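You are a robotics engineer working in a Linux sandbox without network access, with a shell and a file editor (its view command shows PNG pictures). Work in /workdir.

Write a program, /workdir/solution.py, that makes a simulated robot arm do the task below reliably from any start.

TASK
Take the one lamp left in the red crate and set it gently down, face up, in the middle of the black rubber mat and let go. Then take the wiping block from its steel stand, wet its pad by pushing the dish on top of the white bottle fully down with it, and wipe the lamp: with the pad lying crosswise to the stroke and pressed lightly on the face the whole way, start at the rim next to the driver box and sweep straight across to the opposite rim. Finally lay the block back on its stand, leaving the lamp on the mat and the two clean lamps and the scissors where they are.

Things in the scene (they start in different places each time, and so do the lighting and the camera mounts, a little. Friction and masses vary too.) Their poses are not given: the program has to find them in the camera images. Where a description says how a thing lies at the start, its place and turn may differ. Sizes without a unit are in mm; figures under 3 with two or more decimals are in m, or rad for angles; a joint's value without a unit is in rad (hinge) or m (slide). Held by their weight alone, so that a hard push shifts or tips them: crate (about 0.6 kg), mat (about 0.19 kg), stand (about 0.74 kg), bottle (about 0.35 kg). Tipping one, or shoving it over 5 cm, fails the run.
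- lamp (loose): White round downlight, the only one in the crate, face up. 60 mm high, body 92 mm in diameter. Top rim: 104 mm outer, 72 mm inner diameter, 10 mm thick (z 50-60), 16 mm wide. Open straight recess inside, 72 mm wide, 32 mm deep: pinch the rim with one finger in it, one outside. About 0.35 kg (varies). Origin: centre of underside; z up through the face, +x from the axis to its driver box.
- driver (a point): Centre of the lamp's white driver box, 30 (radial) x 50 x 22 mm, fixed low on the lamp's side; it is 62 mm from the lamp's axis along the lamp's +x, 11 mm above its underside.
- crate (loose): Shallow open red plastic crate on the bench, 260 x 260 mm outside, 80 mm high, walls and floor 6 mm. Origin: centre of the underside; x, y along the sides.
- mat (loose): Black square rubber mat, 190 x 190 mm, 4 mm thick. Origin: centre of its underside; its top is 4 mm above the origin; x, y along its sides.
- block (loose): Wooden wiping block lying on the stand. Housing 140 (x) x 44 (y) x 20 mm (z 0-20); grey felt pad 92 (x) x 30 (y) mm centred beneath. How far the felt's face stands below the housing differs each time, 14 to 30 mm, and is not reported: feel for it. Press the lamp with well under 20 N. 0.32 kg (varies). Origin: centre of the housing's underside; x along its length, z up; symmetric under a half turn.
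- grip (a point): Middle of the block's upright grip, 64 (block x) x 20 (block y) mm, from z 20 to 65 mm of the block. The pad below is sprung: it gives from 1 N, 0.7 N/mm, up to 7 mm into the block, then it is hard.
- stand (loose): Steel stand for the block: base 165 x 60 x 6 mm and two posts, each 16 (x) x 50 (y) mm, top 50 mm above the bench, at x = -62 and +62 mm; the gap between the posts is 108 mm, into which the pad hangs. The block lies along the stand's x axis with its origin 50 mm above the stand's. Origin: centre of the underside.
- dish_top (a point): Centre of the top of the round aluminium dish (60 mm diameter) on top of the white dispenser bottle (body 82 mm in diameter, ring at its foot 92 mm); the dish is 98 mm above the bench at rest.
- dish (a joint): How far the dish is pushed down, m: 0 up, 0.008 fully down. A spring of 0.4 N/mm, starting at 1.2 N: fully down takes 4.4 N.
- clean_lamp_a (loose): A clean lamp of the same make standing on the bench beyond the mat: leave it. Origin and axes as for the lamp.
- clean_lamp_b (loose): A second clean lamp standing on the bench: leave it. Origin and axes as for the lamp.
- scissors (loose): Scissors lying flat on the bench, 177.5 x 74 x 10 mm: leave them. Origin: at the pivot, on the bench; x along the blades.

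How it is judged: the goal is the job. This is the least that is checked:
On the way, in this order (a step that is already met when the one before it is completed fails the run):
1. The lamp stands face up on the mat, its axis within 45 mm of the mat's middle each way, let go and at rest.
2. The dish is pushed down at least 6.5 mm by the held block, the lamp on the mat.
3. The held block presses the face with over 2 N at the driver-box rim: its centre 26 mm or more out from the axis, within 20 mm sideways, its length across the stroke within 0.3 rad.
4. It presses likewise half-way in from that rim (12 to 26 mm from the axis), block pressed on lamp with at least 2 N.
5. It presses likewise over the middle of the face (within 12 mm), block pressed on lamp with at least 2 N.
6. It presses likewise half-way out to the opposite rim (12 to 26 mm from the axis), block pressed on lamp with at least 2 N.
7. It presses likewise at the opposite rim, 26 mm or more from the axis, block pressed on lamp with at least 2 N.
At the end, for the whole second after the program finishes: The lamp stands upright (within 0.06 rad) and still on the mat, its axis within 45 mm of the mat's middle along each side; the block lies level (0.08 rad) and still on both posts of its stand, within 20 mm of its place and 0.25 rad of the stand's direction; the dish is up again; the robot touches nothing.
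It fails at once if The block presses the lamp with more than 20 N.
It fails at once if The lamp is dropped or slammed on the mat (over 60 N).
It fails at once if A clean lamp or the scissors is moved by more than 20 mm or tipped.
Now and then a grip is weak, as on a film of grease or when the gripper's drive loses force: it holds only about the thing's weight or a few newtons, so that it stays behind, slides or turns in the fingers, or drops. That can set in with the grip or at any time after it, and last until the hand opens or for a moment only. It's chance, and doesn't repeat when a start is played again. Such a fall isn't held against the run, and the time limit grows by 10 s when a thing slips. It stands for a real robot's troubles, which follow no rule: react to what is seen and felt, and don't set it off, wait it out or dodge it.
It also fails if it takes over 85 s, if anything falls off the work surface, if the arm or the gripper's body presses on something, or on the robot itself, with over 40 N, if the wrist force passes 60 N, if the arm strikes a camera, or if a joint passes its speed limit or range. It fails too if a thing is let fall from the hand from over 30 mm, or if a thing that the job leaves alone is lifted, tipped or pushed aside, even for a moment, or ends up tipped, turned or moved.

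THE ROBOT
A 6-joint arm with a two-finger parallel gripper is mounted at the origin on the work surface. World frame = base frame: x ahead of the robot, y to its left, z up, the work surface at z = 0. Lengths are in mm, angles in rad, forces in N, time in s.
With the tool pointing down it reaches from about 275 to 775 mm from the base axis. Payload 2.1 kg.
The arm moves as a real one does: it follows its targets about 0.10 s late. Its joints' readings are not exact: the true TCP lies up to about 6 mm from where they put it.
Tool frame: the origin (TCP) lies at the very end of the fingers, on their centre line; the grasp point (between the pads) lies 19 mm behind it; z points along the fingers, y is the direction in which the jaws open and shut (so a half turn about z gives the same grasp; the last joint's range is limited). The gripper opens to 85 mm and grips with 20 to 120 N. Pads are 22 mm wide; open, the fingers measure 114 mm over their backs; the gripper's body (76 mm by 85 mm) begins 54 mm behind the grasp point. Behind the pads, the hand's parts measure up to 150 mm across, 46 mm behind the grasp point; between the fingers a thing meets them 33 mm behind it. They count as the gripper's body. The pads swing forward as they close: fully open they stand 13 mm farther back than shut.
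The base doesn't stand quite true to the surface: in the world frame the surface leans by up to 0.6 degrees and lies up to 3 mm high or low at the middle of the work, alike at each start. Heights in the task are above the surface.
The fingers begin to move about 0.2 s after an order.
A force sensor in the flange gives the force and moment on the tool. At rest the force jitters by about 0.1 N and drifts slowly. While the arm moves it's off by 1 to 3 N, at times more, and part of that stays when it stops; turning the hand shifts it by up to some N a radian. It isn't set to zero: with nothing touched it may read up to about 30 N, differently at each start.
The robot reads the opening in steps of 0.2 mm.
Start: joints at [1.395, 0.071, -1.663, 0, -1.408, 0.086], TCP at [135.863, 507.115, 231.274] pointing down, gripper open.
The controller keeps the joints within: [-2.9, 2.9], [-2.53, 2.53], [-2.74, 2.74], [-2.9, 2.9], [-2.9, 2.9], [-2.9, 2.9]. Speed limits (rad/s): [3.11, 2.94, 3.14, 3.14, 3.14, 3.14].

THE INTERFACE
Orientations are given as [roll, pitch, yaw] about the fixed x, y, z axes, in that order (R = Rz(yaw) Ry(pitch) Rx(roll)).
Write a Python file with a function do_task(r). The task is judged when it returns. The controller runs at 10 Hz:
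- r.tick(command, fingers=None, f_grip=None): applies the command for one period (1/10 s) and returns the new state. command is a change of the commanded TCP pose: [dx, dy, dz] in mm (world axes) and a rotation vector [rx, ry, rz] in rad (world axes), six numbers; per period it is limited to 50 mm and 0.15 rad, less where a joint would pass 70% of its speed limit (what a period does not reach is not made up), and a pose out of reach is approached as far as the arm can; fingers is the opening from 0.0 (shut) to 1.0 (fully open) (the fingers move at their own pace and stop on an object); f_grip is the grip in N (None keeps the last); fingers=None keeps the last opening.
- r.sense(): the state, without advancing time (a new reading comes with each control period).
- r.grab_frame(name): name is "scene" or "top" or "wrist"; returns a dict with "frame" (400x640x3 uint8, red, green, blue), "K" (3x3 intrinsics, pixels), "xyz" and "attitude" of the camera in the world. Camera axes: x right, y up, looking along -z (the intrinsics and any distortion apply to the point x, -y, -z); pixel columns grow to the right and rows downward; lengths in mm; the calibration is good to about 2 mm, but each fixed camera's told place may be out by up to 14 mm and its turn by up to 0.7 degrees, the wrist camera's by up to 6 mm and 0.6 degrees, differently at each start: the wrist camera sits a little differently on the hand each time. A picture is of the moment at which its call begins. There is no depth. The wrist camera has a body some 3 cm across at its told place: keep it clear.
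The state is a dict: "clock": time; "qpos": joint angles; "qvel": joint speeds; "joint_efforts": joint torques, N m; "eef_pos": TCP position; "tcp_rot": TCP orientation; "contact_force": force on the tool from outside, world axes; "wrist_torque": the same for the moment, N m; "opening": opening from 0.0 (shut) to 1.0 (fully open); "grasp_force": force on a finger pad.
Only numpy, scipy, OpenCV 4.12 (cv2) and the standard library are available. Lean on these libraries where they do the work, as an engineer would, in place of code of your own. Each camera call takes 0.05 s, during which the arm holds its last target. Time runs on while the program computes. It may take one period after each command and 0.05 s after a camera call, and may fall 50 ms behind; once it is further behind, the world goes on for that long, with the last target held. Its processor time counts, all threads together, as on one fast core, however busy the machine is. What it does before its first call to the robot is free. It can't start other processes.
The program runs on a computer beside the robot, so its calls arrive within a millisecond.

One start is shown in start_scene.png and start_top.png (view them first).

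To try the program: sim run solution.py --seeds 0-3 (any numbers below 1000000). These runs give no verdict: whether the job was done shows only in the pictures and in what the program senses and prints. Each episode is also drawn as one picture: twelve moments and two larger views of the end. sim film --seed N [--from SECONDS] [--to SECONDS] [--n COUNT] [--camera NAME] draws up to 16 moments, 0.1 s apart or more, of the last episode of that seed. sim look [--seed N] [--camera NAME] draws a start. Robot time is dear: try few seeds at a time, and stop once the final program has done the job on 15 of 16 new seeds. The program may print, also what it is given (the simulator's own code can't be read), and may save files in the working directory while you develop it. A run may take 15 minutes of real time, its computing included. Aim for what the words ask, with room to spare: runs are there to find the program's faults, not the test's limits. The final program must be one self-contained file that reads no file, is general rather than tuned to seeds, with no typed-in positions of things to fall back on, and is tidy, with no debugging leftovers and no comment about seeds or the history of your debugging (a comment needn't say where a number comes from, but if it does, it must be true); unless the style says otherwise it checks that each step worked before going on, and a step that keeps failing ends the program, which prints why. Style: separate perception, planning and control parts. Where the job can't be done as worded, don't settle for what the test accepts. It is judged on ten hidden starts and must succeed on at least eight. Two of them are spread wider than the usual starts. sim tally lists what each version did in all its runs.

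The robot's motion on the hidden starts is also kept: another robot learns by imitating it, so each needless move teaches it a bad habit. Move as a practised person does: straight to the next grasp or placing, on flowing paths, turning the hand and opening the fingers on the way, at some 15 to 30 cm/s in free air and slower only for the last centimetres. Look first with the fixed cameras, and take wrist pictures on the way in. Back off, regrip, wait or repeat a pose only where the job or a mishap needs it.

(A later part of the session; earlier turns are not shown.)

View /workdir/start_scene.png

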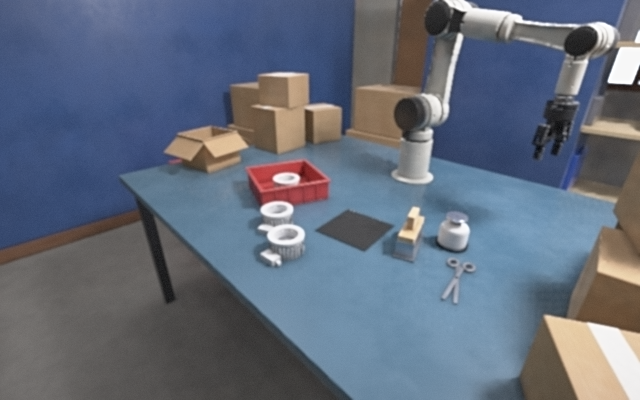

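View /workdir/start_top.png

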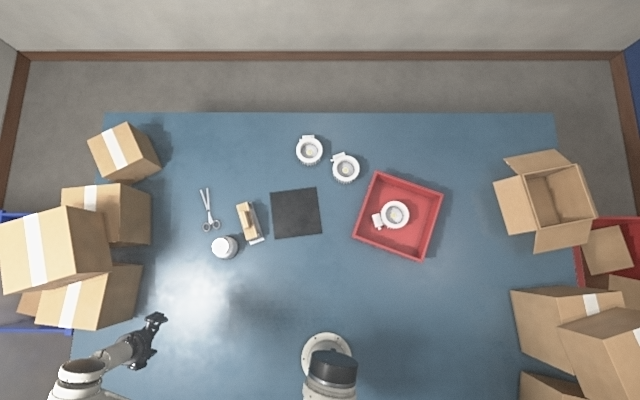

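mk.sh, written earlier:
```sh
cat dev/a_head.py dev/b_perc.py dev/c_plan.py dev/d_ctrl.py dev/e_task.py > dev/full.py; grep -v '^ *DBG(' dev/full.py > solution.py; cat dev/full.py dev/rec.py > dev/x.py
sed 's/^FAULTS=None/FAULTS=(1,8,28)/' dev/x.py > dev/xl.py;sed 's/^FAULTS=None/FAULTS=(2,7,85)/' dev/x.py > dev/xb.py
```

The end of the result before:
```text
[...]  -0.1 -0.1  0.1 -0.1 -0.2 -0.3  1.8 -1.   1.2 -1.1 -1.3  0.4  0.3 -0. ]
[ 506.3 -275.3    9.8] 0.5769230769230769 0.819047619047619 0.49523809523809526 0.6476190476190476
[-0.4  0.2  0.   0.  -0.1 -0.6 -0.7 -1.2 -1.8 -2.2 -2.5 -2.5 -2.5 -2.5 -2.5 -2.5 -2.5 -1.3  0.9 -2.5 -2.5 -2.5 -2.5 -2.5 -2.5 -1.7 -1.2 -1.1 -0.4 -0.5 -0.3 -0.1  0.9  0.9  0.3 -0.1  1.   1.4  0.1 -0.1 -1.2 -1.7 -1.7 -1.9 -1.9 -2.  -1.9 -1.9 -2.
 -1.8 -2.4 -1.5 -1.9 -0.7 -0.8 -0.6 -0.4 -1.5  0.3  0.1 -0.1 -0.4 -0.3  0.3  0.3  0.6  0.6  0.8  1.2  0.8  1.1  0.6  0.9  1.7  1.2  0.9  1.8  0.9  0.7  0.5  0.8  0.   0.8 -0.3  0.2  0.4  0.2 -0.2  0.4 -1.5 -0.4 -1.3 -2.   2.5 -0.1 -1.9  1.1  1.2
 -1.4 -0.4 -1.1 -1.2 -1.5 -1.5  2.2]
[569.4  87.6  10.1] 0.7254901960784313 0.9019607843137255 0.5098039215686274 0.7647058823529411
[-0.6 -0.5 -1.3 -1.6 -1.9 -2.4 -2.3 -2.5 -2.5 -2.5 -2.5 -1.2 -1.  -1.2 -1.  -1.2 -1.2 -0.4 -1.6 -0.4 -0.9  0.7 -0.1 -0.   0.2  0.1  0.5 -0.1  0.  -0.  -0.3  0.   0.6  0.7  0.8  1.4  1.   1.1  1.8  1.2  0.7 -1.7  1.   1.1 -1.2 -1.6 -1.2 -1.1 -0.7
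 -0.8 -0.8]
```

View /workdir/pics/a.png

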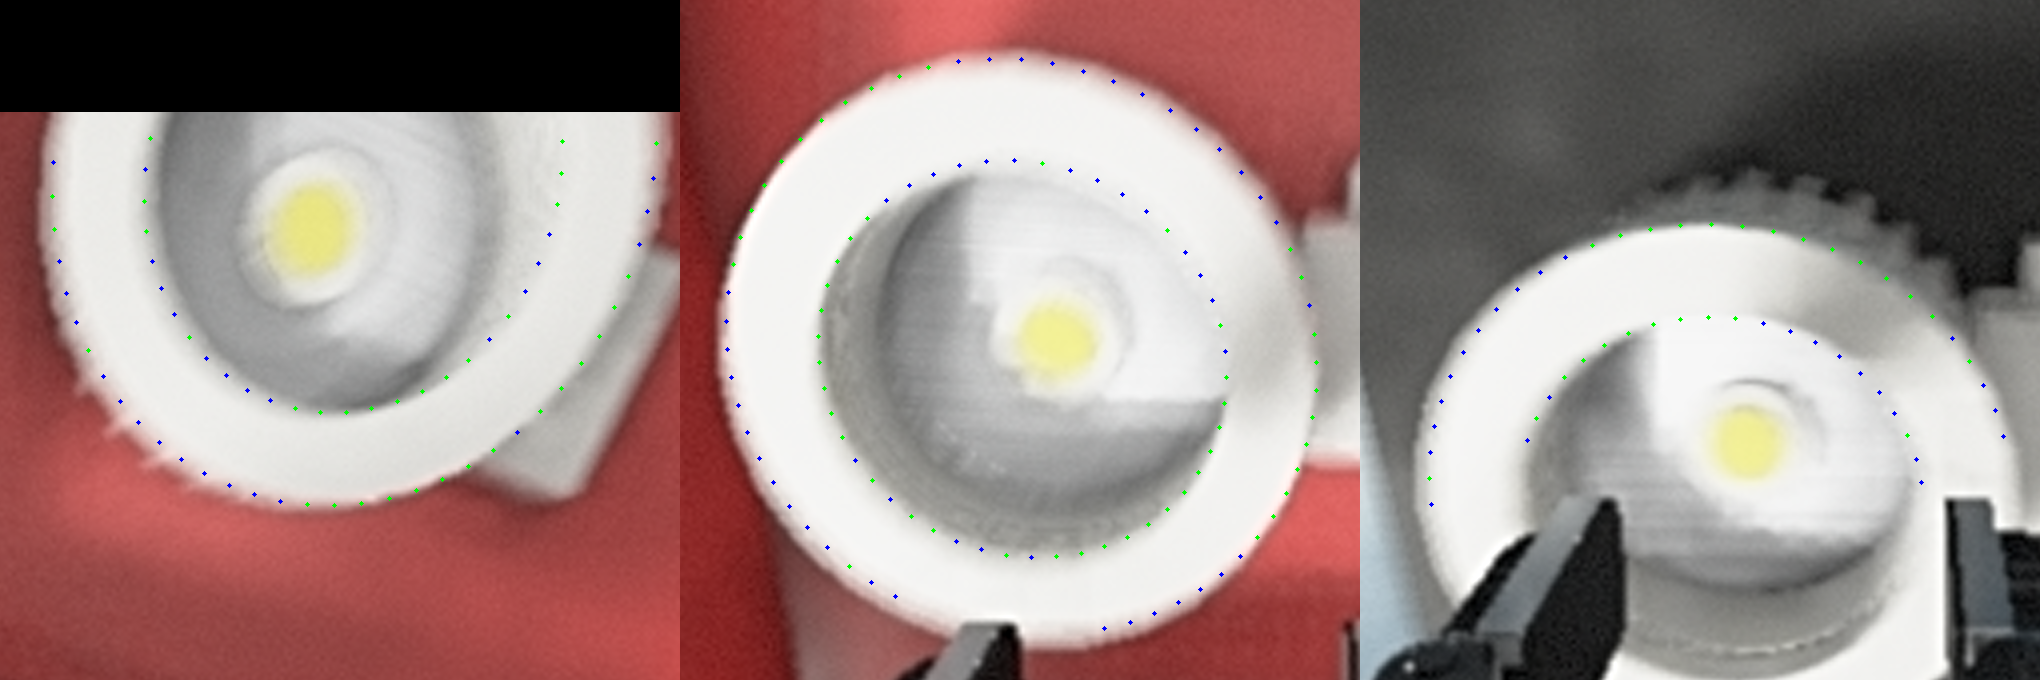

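```bash
cd /workdir && cat > /tmp/t.py <<'E'
exec(open('dev/lib.py').read())
R=[(7,4,3,2),(7,5,4,4),(7,5,5,4),(7,5,4,3)]
rng=np.random.default_rng(0)
for f in glob.glob('data/r_*.pkl')+glob.glob('data/b7/r_*.pkl'):
    d,W=wrists(f)
    T=d['ticks'];i=[k for k,t in enumerate(T) if t[1]==0][0];s=T[i+3][2];tool=pose_from_angles(s['eef_pos'],s['tcp_rot'])
    pre=[v for v in W if v.s['clock']<T[i][2]['clock']][-2:]
    c=max((transform(tool,(0,sg*44,0))-[0,0,35] for sg in(1,-1)),key=lambda p:fit_pose(pre[-1],RIM,search_shift(pre[-1],RIM,make_pose(p),6),LEVEL)[1])
    for v in pre:
        if v.sees(RIM,make_pose(c)).sum()<50: continue
        st=search_shift(v,RIM,make_pose(c),20);o=[]
        for r in R:
            p,sp=fit_pose(v,RIM,st,LEVEL,r);bad=max(fit_pose(v,RIM,make_pose(c+heading(a)*70),LEVEL,r)[1] for a in range(6))
            o.append('%s %.2f/%.2f'%(p[:3,3]-c,sp,bad))
        print(f[-10:],' | '.join(o))
E
python3 /tmp/t.py
```

```text
038836.pkl [ 0.2 -0.8  1.1] 0.93/0.37 | [ 0.1 -0.8  1.1] 0.92/0.39 | [ 0.1 -0.8  1.1] 0.92/0.39 | [ 0.2 -0.8  1.1] 0.93/0.39
038836.pkl [-0.2 -0.  -1. ] 0.98/0.38 | [-0.2 -0.  -1.1] 0.97/0.30 | [-0.2 -0.  -1.1] 0.97/0.36 | [-0.2 -0.  -1. ] 0.98/0.32
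047315.pkl [-0.5 -1.1  1.1] 0.54/0.33 | [-0.4  0.1  3.5] 0.76/0.36 | [-0.4  0.1  3.2] 0.78/0.35 | [-0.5 -0.1  2.9] 0.57/0.35
047315.pkl [-0.4 -0.1 -1. ] 0.59/0.39 | [-0.6  0.2 -0.3] 0.86/0.38 | [-0.6  0.2 -0.3] 0.88/0.36 | [-0.5  0.1 -0.4] 0.82/0.38
041462.pkl [ 1.7 -0.7  0.8] 0.88/0.38 | [ 1.6 -0.7  0.8] 0.88/0.40 | [ 1.6 -0.7  0.8] 0.88/0.35 | [ 1.6 -0.7  0.8] 0.88/0.38
041462.pkl [-0.2 -0.1 -1.1] 0.99/0.27 | [-0.2 -0.1 -1.2] 1.00/0.32 | [-0.2 -0.1 -1.2] 0.99/0.29 | [-0.2 -0.1 -1.1] 0.99/0.32
039335.pkl [ 0.9 -0.3  0.3] 0.83/0.31 | [ 1.  -0.3  0.2] 0.83/0.31 | [ 0.9 -0.3  0.2] 0.83/0.33 | [ 1.  -0.3  0.2] 0.85/0.31
039335.pkl [-0.4 -0.2 -1.2] 0.98/0.36 | [-0.4 -0.2 -1.2] 0.98/0.37 | [-0.4 -0.2 -1.2] 0.98/0.36 | [-0.4 -0.2 -1.2] 0.98/0.40
703184.pkl [1.9 0.  3.5] 0.95/0.33 | [1.9 0.  3.5] 0.96/0.38 | [1.9 0.  3.5] 0.96/0.41 | [1.9 0.  3.5] 0.96/0.36
703184.pkl [-0.3 -0.3 -1.2] 0.96/0.33 | [-0.3 -0.3 -1.2] 0.97/0.34 | [-0.3 -0.3 -1.2] 0.97/0.31 | [-0.3 -0.3 -1.2] 0.97/0.34
699032.pkl [ 1.4 -0.2 -0.5] 0.98/0.28 | [ 1.4 -0.2 -0.5] 0.98/0.33 | [ 1.4 -0.2 -0.5] 0.98/0.31 | [ 1.4 -0.2 -0.5] 0.98/0.32
699032.pkl [-0.2 -0.1 -1.2] 0.90/0.32 | [-0.2 -0.1 -1.2] 0.91/0.33 | [-0.2 -0.1 -1.2] 0.91/0.34 | [-0.2 -0.1 -1.2] 0.90/0.34
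695158.pkl [-0.2  0.  -0.3] 0.98/0.30 | [-0.2  0.  -0.4] 0.98/0.35 | [-0.2  0.  -0.4] 0.98/0.36 | [-0.2  0.  -0.4] 0.98/0.35
899123.pkl [ 0.7 -0.4  0.4] 0.96/0.33 | [ 0.7 -0.2  0.6] 0.96/0.37 | [ 0.7 -0.2  0.6] 0.96/0.37 | [ 0.7 -0.3  0.5] 0.96/0.35
899123.pkl [-0.2 -0.1 -1. ] 0.91/0.32 | [-0.2 -0.  -1. ] 0.91/0.34 | [-0.2 -0.  -1. ] 0.91/0.32 | [-0.2 -0.1 -1. ] 0.91/0.32
696911.pkl [ 1.7 -0.5  1.4] 0.89/0.36 | [ 1.6 -0.5  1.4] 0.89/0.41 | [ 1.6 -0.5  1.5] 0.89/0.40 | [ 1.6 -0.5  1.4] 0.89/0.42
696911.pkl [-0.3 -0.  -1.2] 0.93/0.38 | [-0.2 -0.1 -1.1] 0.91/0.33 | [-0.2 -0.1 -1.1] 0.91/0.41 | [-0.2 -0.  -1.1] 0.93/0.36
910535.pkl [-2.1 -0.6 -1.8] 0.68/0.38 | [-2.2 -0.8 -2. ] 0.70/0.39 | [-2.2 -0.9 -2.1] 0.70/0.39 | [-2.2 -0.7 -1.9] 0.69/0.44
910535.pkl [-0.2 -0.4 -1. ] 0.62/0.40 | [-0.3 -0.6 -1.3] 0.71/0.38 | [-0.3 -0.4 -1.2] 0.71/0.41 | [-0.2 -0.6 -1.2] 0.71/0.38
```

```bash
cd /workdir && cat > /tmp/e14.py <<'E'
from ed import Ed
e=Ed('b_perc.py')
e.r('''        pose, support = fit_pose(view, thing.shape, start, LEVEL if upright else ANY_WAY)
''','''        # In a picture taken on the move, blur swells the lamp's bright rim by several pixels.
        reaches = (7, 5, 5, 4) if thing is self.lamp else (7, 4, 3, 2)
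        pose, support = fit_pose(view, thing.shape, start, LEVEL if upright else ANY_WAY, reaches)
''')
E
PYTHONPATH=dev python3 /tmp/e14.py && sh dev/mk.sh; mv data/r_*.pkl data/b7/; sim run dev/xl.py --seeds 41-42 2>&1 | grep -v " track"
```

```text
seed 41: ran (31.24 s, 0.29 s of it while the program computed)
  peaks (forces smoothed over 0.04 s; joint_speed as a share of its limit): {'wrist_N': 12.23, 'joint_speed': 0.48}
  printed:
         1.1 look mat [404.8 146.8  11.1] [21.5 -8.6 11.1] 0.75 0.61
         3.1 look lamp [ 655.  -287.7   22.7] [-4.5 -3.8 12.9] 0.89 0.81
         3.8 look lamp [ 653.2 -288.6   21.9] [-1.8 -0.9 -0.8] 0.98 0.76
         6.2 INJECT (1, 19, 5, 5.0)
      6.5 s  lamp: the grip gave way
      7.0 s  lamp: it left the fingers
         8.7 lamp fit 0.81
         8.7 found [531.2 -58.   12.9] 13.98 1.00
         8.7 look lamp [530.5 -60.6  12.8] [-0.8 -2.6 -0.1] 0.94 1.00
         10.1 look lamp [543.4 -62.   11.1] [13.  -1.4 -1.7] 0.99 0.62
     15.9 s  the lamp is on the mat
         16.4 look lamp [406.3 143.9  14.2] [ 1.7 -3.2  0.4] 0.95 0.48
         16.7 look block [593.8 345.3  60.2] [-6.2 -2.9  0. ] 0.88 0.80
         17.2 look block [596.2 346.6  48.9] [  2.5   1.4 -11.3] 0.82 0.86
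     21.7 s  the dish is pushed home: it and the pad gave 18 mm; the pad stands out 6 mm
         22.2 look lamp [407.2 143.2  15.1] [ 0.9 -0.7  0.9] 0.96 1.00
         24.2 driver 55.96 -4.02 1.39
         24.2 squeeze 4.45 9.74
     26.0 s  the lamp is wiped with 3.5 to 4.2 N
         29.9 look block [590.7 345.9  48.9] [-5.2 -0.6  0. ] 0.84 0.70
     29.9 s  the block is back on its stand
    /workdir/data/r_1799220175333.pkl
seed 42: stopped at 7.39 s: the force at the wrist passed 60 N (7.39 s, 0.06 s of it while the program computed)
  peaks (forces smoothed over 0.04 s; joint_speed as a share of its limit): {'wrist_N': 64.43, 'joint_speed': 0.45}
  printed:
         1.6 look mat [498.  -44.4   2.2] [5.2 0.2 2.2] 0.88 0.64
         3.3 look lamp [ 618.5 -292.6   16.3] [-8.4  6.5  6.5] 0.89 1.00
         3.8 look lamp [ 617.2 -292.9   15.7] [-1.3 -0.3 -0.7] 0.92 0.72
         6.7 INJECT (1, 23, 5, 3.0)
    /workdir/data/r_1799220126986.pkl
seed 41 drawn, picture: /workdir/pics/film_97_41.png
seed 42 drawn, picture: /workdir/pics/film_97_42.png
2 run
```

```bash
cd /workdir && python3 dev/tk.py data/r_1799220126986.pkl 6.2 8; echo; python3 dev/tk.py data/r_1799220175333.pkl 3.9 5.2;echo; python3 dev/tk.py data/r_1799220175333.pkl 14.5 16.0; echo; python3 dev/tk.py data/r_1799220175333.pkl 17.2 18.7; echo; python3 dev/tk.py data/r_1799220175333.pkl 27.5 29.3; python3 dev/ws.py data/r_1799220175333.pkl 0 19
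```

View /workdir/pics/b.png

```text
6.26 [-5.4 19.2  0. ] [ 0.   0.  -6.3] 0.0 [ 569.4 -144.4  142.3] [ -8.2 -11.9  -0.6] 13.4 76
6.36 [-5.4 19.2  0. ] [ 0.   0.  -6.3] 0.0 [ 563.9 -125.2  142.3] [ -9.7 -10.5  -0.6] 13.4 76
6.46 [-5.4 19.2  0. ] [ 0.   0.  -6.3] 0.0 [ 558.5 -106.   142.3] [-11.2 -10.7  -0.3] 13.4 76
6.56 [-5.4 19.2 -0. ] [ 0.   0.  -6.3] 0.0 [553.1 -86.9 142.3] [ -9.8 -10.9  -1.9] 13.4 76
6.71 [-5.4 19.1 -1.8] [ 0.  -0.  -6.3] 0.0 [547.5 -65.3 142.5] [ -9.5 -10.7  -1.2] 13.4 76
6.81 [-4.9 17.2 -7.5] [ 0.  -0.  -5.6] 0.0 [542.8 -49.5 139.2] [-10.2 -10.7   0.7] 13.4 76
6.91 [ -3.2  11.2 -14. ] [ 0.  -0.  -3.7] 0.0 [538.5 -32.8 131.5] [-10.6 -10.2  -0.7] 13.4 76
7.01 [ -1.2   4.2 -17.7] [ 0.  -0.  -1.4] 0.0 [535.9 -21.9 118.5] [-10.1 -11.1   2.8] 16.5 0
7.11 [ -0.1   0.4 -14.4] [ 0.  -0.  -0.1] 0.0 [534.6 -17.7 102. ] [-10.   -9.8   2. ] 16.5 0
7.21 [  0.   0. -12.] [0. 0. 0.] 0.0 [533.9 -17.4  86.7] [-10.5 -10.9   1.9] 16.5 0
7.31 [ 0.   0.  -9.4] [0. 0. 0.] 0.0 [533.4 -17.7  73.8] [ -9.6 -10.8   1.7] 16.5 0

3.90 [  7.2 -12.4 -17.6] [ 0. -0. -1.] 0.54 [ 637.4 -231.5  107.3] [-5.1  2.2  7.7] 46.0 0
4.00 [  1.4  -4.6 -16.5] [ 0.  -0.  -0.3] 0.54 [ 643.8 -240.7   94.2] [-5.4  1.6 10.2] 46.0 0
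4.10 [  0.   -0.3 -12.9] [-0. -0. -0.] 0.54 [ 645.2 -245.2   77.5] [-5.   1.7  9.2] 46.0 0
4.20 [ 0.  0. -7.] [0. 0. 0.] 0.54 [ 645.4 -245.5   65.6] [-5.2  2.   9. ] 46.0 0
4.30 [ 0.   0.  -1.7] [0. 0. 0.] 0.54 [ 645.8 -245.4   59.8] [-4.9  2.3  9. ] 46.0 0
4.40 [ 0.  0. -0.] [0. 0. 0.] 0.0 [ 646.4 -245.2   58.5] [-5.1  2.5  9.3] 46.0 0
4.50 [0. 0. 0.] [0. 0. 0.] 0.0 [ 646.6 -245.1   58.4] [-5.   2.9  9.5] 46.0 0
4.60 [0. 0. 0.] [0. 0. 0.] 0.0 [ 646.6 -245.    58.2] [-5.1  2.9  9.5] 32.7 0
4.70 [0. 0. 0.] [0. 0. 0.] 0.0 [ 646.5 -244.8   57.8] [-4.1  3.5  9.9] 17.8 0
4.80 [0. 0. 0.] [0. 0. 0.] 0.0 [ 646.9 -244.9   58.1] [-5.2  3.2 15.9] 13.4 82
4.95 [0.  0.  0.9] [0. 0. 0.] 0.0 [ 646.9 -244.9   58.2] [-5.3  3.3 15.9] 13.4 82
5.05 [0.  0.  5.6] [0. 0. 0.] 0.0 [ 646.3 -244.7   58.5] [-3.8  2.6  6.9] 13.4 82
5.15 [ 0.   0.  12.4] [0. 0. 0.] 0.0 [ 644.7 -244.2   63.2] [-5.2  2.5  3. ] 13.4 82

14.59 [ 0.   0.  -0.6] [0. 0. 0.] 0.0 [416.9 188.8  53.2] [-4.8  2.5  5.2] 15.1 79
14.69 [ 0.   0.  -0.6] [0. 0. 0.] 0.0 [416.9 188.9  52.6] [-4.6  2.2  5.2] 15.1 79
14.79 [ 0.   0.  -0.6] [0. 0. 0.] 0.0 [416.9 189.   52. ] [-4.5  2.7  5.1] 15.1 79
14.89 [ 0.   0.  -0.6] [0. 0. 0.] 0.0 [416.8 189.   51.4] [-4.4  2.5  5. ] 15.1 79
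14.99 [ 0.   0.  -0.6] [0. 0. 0.] 0.0 [416.8 189.   50.8] [-4.4  3.   5.3] 15.1 79
15.09 [ 0.   0.  -0.6] [0. 0. 0.] 0.0 [416.8 189.1  50.2] [-4.6  2.9  5.2] 15.1 79
15.19 [ 0.   0.  -0.6] [0. 0. 0.] 0.0 [416.8 189.1  49.6] [-4.4  3.2  5.1] 15.1 79
15.29 [ 0.   0.  -0.6] [0. 0. 0.] 0.0 [416.8 189.1  49. ] [-4.7  2.9  5.3] 15.1 79
15.39 [ 0.   0.  -0.6] [0. 0. 0.] 0.0 [416.8 189.1  48.4] [-4.8  2.6  5.3] 15.1 79
15.49 [ 0.   0.  -0.6] [0. 0. 0.] 0.0 [416.8 189.1  47.8] [-4.2  2.4  5. ] 15.1 79
15.59 [ 0.   0.  -0.6] [0. 0. 0.] 0.0 [416.9 189.2  47.3] [-3.9  3.1  7.7] 15.1 80
15.69 [0. 0. 0.] [0. 0. 0.] 0.54 [417.1 189.2  47. ] [-3.9  3.8  8.7] 15.1 79
15.79 [0. 0. 0.] [0. 0. 0.] 0.54 [417.1 189.2  46.9] [-3.9  4.   9. ] 15.1 79
15.89 [0. 0. 0.] [0. 0. 0.] 0.54 [416.9 189.1  46.8] [-4.7  2.7  9.7] 28.4 0
15.99 [0.  0.  0.9] [0. 0. 0.] 0.54 [416.9 189.1  46.8] [-4.8  2.7  9.7] 43.3 0

17.34 [ 13.8  12.4 -15.3] [-0.  -0.   0.2] 0.54 [575.2 328.4 161. ] [-7.   2.9  9.7] 46.0 0
17.44 [  8.    6.8 -20. ] [-0.  -0.  -0.2] 0.54 [587.1 338.7 149.3] [-3.6  3.  11.7] 46.0 0
17.54 [  1.9   1.6 -21.5] [-0.  -0.  -0.1] 0.54 [594.3 345.  128. ] [-4.7  4.4  9.3] 46.0 0
17.64 [  0.    0.  -18.4] [-0. -0. -0.] 0.54 [596.2 346.6 106.6] [-6.1  3.3  8.2] 46.0 0
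17.74 [  0.    0.  -10.6] [0. 0. 0.] 0.54 [596.2 346.6  90. ] [-4.1  3.3 10.1] 46.0 0
17.84 [ 0.  0. -3.] [0. 0. 0.] 0.54 [596.  346.5  80.2] [-4.8  2.8  8.4] 46.0 0
17.94 [ 0.   0.  -0.1] [0. 0. 0.] 0.0 [596.3 346.7  77.2] [-4.6  3.   9.7] 46.0 0
18.04 [0. 0. 0.] [0. 0. 0.] 0.0 [596.6 346.9  77.1] [-4.3  3.  10. ] 46.0 0
18.14 [0. 0. 0.] [0. 0. 0.] 0.0 [596.6 346.9  77.1] [-4.7  2.8  9.9] 32.7 0
18.24 [0. 0. 0.] [0. 0. 0.] 0.0 [596.6 346.8  77. ] [-4.4  1.6 13.8] 19.1 78
18.39 [0.  0.  0.9] [0. 0. 0.] 0.0 [596.6 346.8  77. ] [-5.4  4.1 20.9] 19.1 79
18.49 [0.  0.  5.6] [0. 0. 0.] 0.0 [596.  346.5  77.2] [-4.6  3.1  5.5] 19.1 78
18.59 [ 0.   0.  12.4] [0. 0. 0.] 0.0 [594.8 345.7  81.9] [-4.5  3.4  3.8] 19.1 78
18.69 [ 0.   0.  17.1] [0. 0. 0.] 0.0 [595.3 346.   95.6] [-4.   2.2  5.3] 19.1 78

27.59 [12.9 15.8 -1.7] [ 0.   0.  -0.2] 0.0 [577.3 323.9 155.6] [-5.   1.5  5.1] 19.1 78
27.69 [ 6.8  8.3 -7.3] [ 0.   0.  -0.1] 0.0 [588.4 336.7 155.3] [-2.9  3.3  7.2] 19.1 78
27.79 [  1.6   1.9 -13.9] [ 0.  0. -0.] 0.0 [594.6 344.7 146.3] [-4.1  3.6  8.3] 19.1 78
27.89 [  0.    0.  -17.6] [ 0.  0. -0.] 0.0 [596.1 346.6 131.7] [-5.8  2.7  7.1] 19.1 78
27.99 [  0.    0.  -17.1] [0. 0. 0.] 0.0 [596.1 346.6 115.4] [-5.2  3.2  7.9] 19.1 78
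28.09 [  0.    0.  -12.4] [0. 0. 0.] 0.0 [595.8 346.4  99.3] [-4.9  2.5  5.3] 19.1 78
28.19 [ 0.   0.  -6.4] [0. 0. 0.] 0.0 [595.6 346.3  87. ] [-4.3  3.1  5.6] 19.1 78
28.29 [ 0.   0.  -1.6] [0. 0. 0.] 0.0 [595.7 346.3  80.9] [-4.7  2.7  5.7] 19.1 78
28.39 [ 0.   0.  -0.7] [0. 0. 0.] 0.0 [596.1 346.6  79.7] [-4.5  2.6  5.9] 19.1 78
28.49 [ 0.   0.  -0.7] [0. 0. 0.] 0.0 [596.4 346.8  79.5] [-4.8  2.6  6.2] 19.1 78
28.59 [ 0.   0.  -0.7] [0. 0. 0.] 0.0 [596.4 346.8  78.7] [-4.8  2.8  6.3] 19.1 78
28.69 [ 0.   0.  -0.7] [0. 0. 0.] 0.0 [596.3 346.7  77.6] [-4.4  2.5  6.5] 19.1 78
28.79 [ 0.   0.  -0.7] [0. 0. 0.] 0.0 [596.2 346.7  77. ] [-6.2  3.1 15.3] 19.1 79
28.89 [0. 0. 0.] [0. 0. 0.] 0.54 [596.3 346.7  77. ] [-6.8  1.9 16.1] 19.1 79
28.99 [0. 0. 0.] [0. 0. 0.] 0.54 [596.3 346.7  77. ] [-6.7  1.7 16.4] 19.1 80
29.09 [0. 0. 0.] [0. 0. 0.] 0.54 [596.4 346.8  76.5] [-5.   2.7  9.1] 32.3 0
29.19 [0.  0.  0.9] [0. 0. 0.] 0.54 [596.4 346.8  76.2] [-4.5  2.8  9.5] 45.6 0
29.29 [0.  0.  5.9] [0. 0. 0.] 0.54 [595.6 346.2  76.6] [-4.9  2.8  8.4] 46.0 0
```

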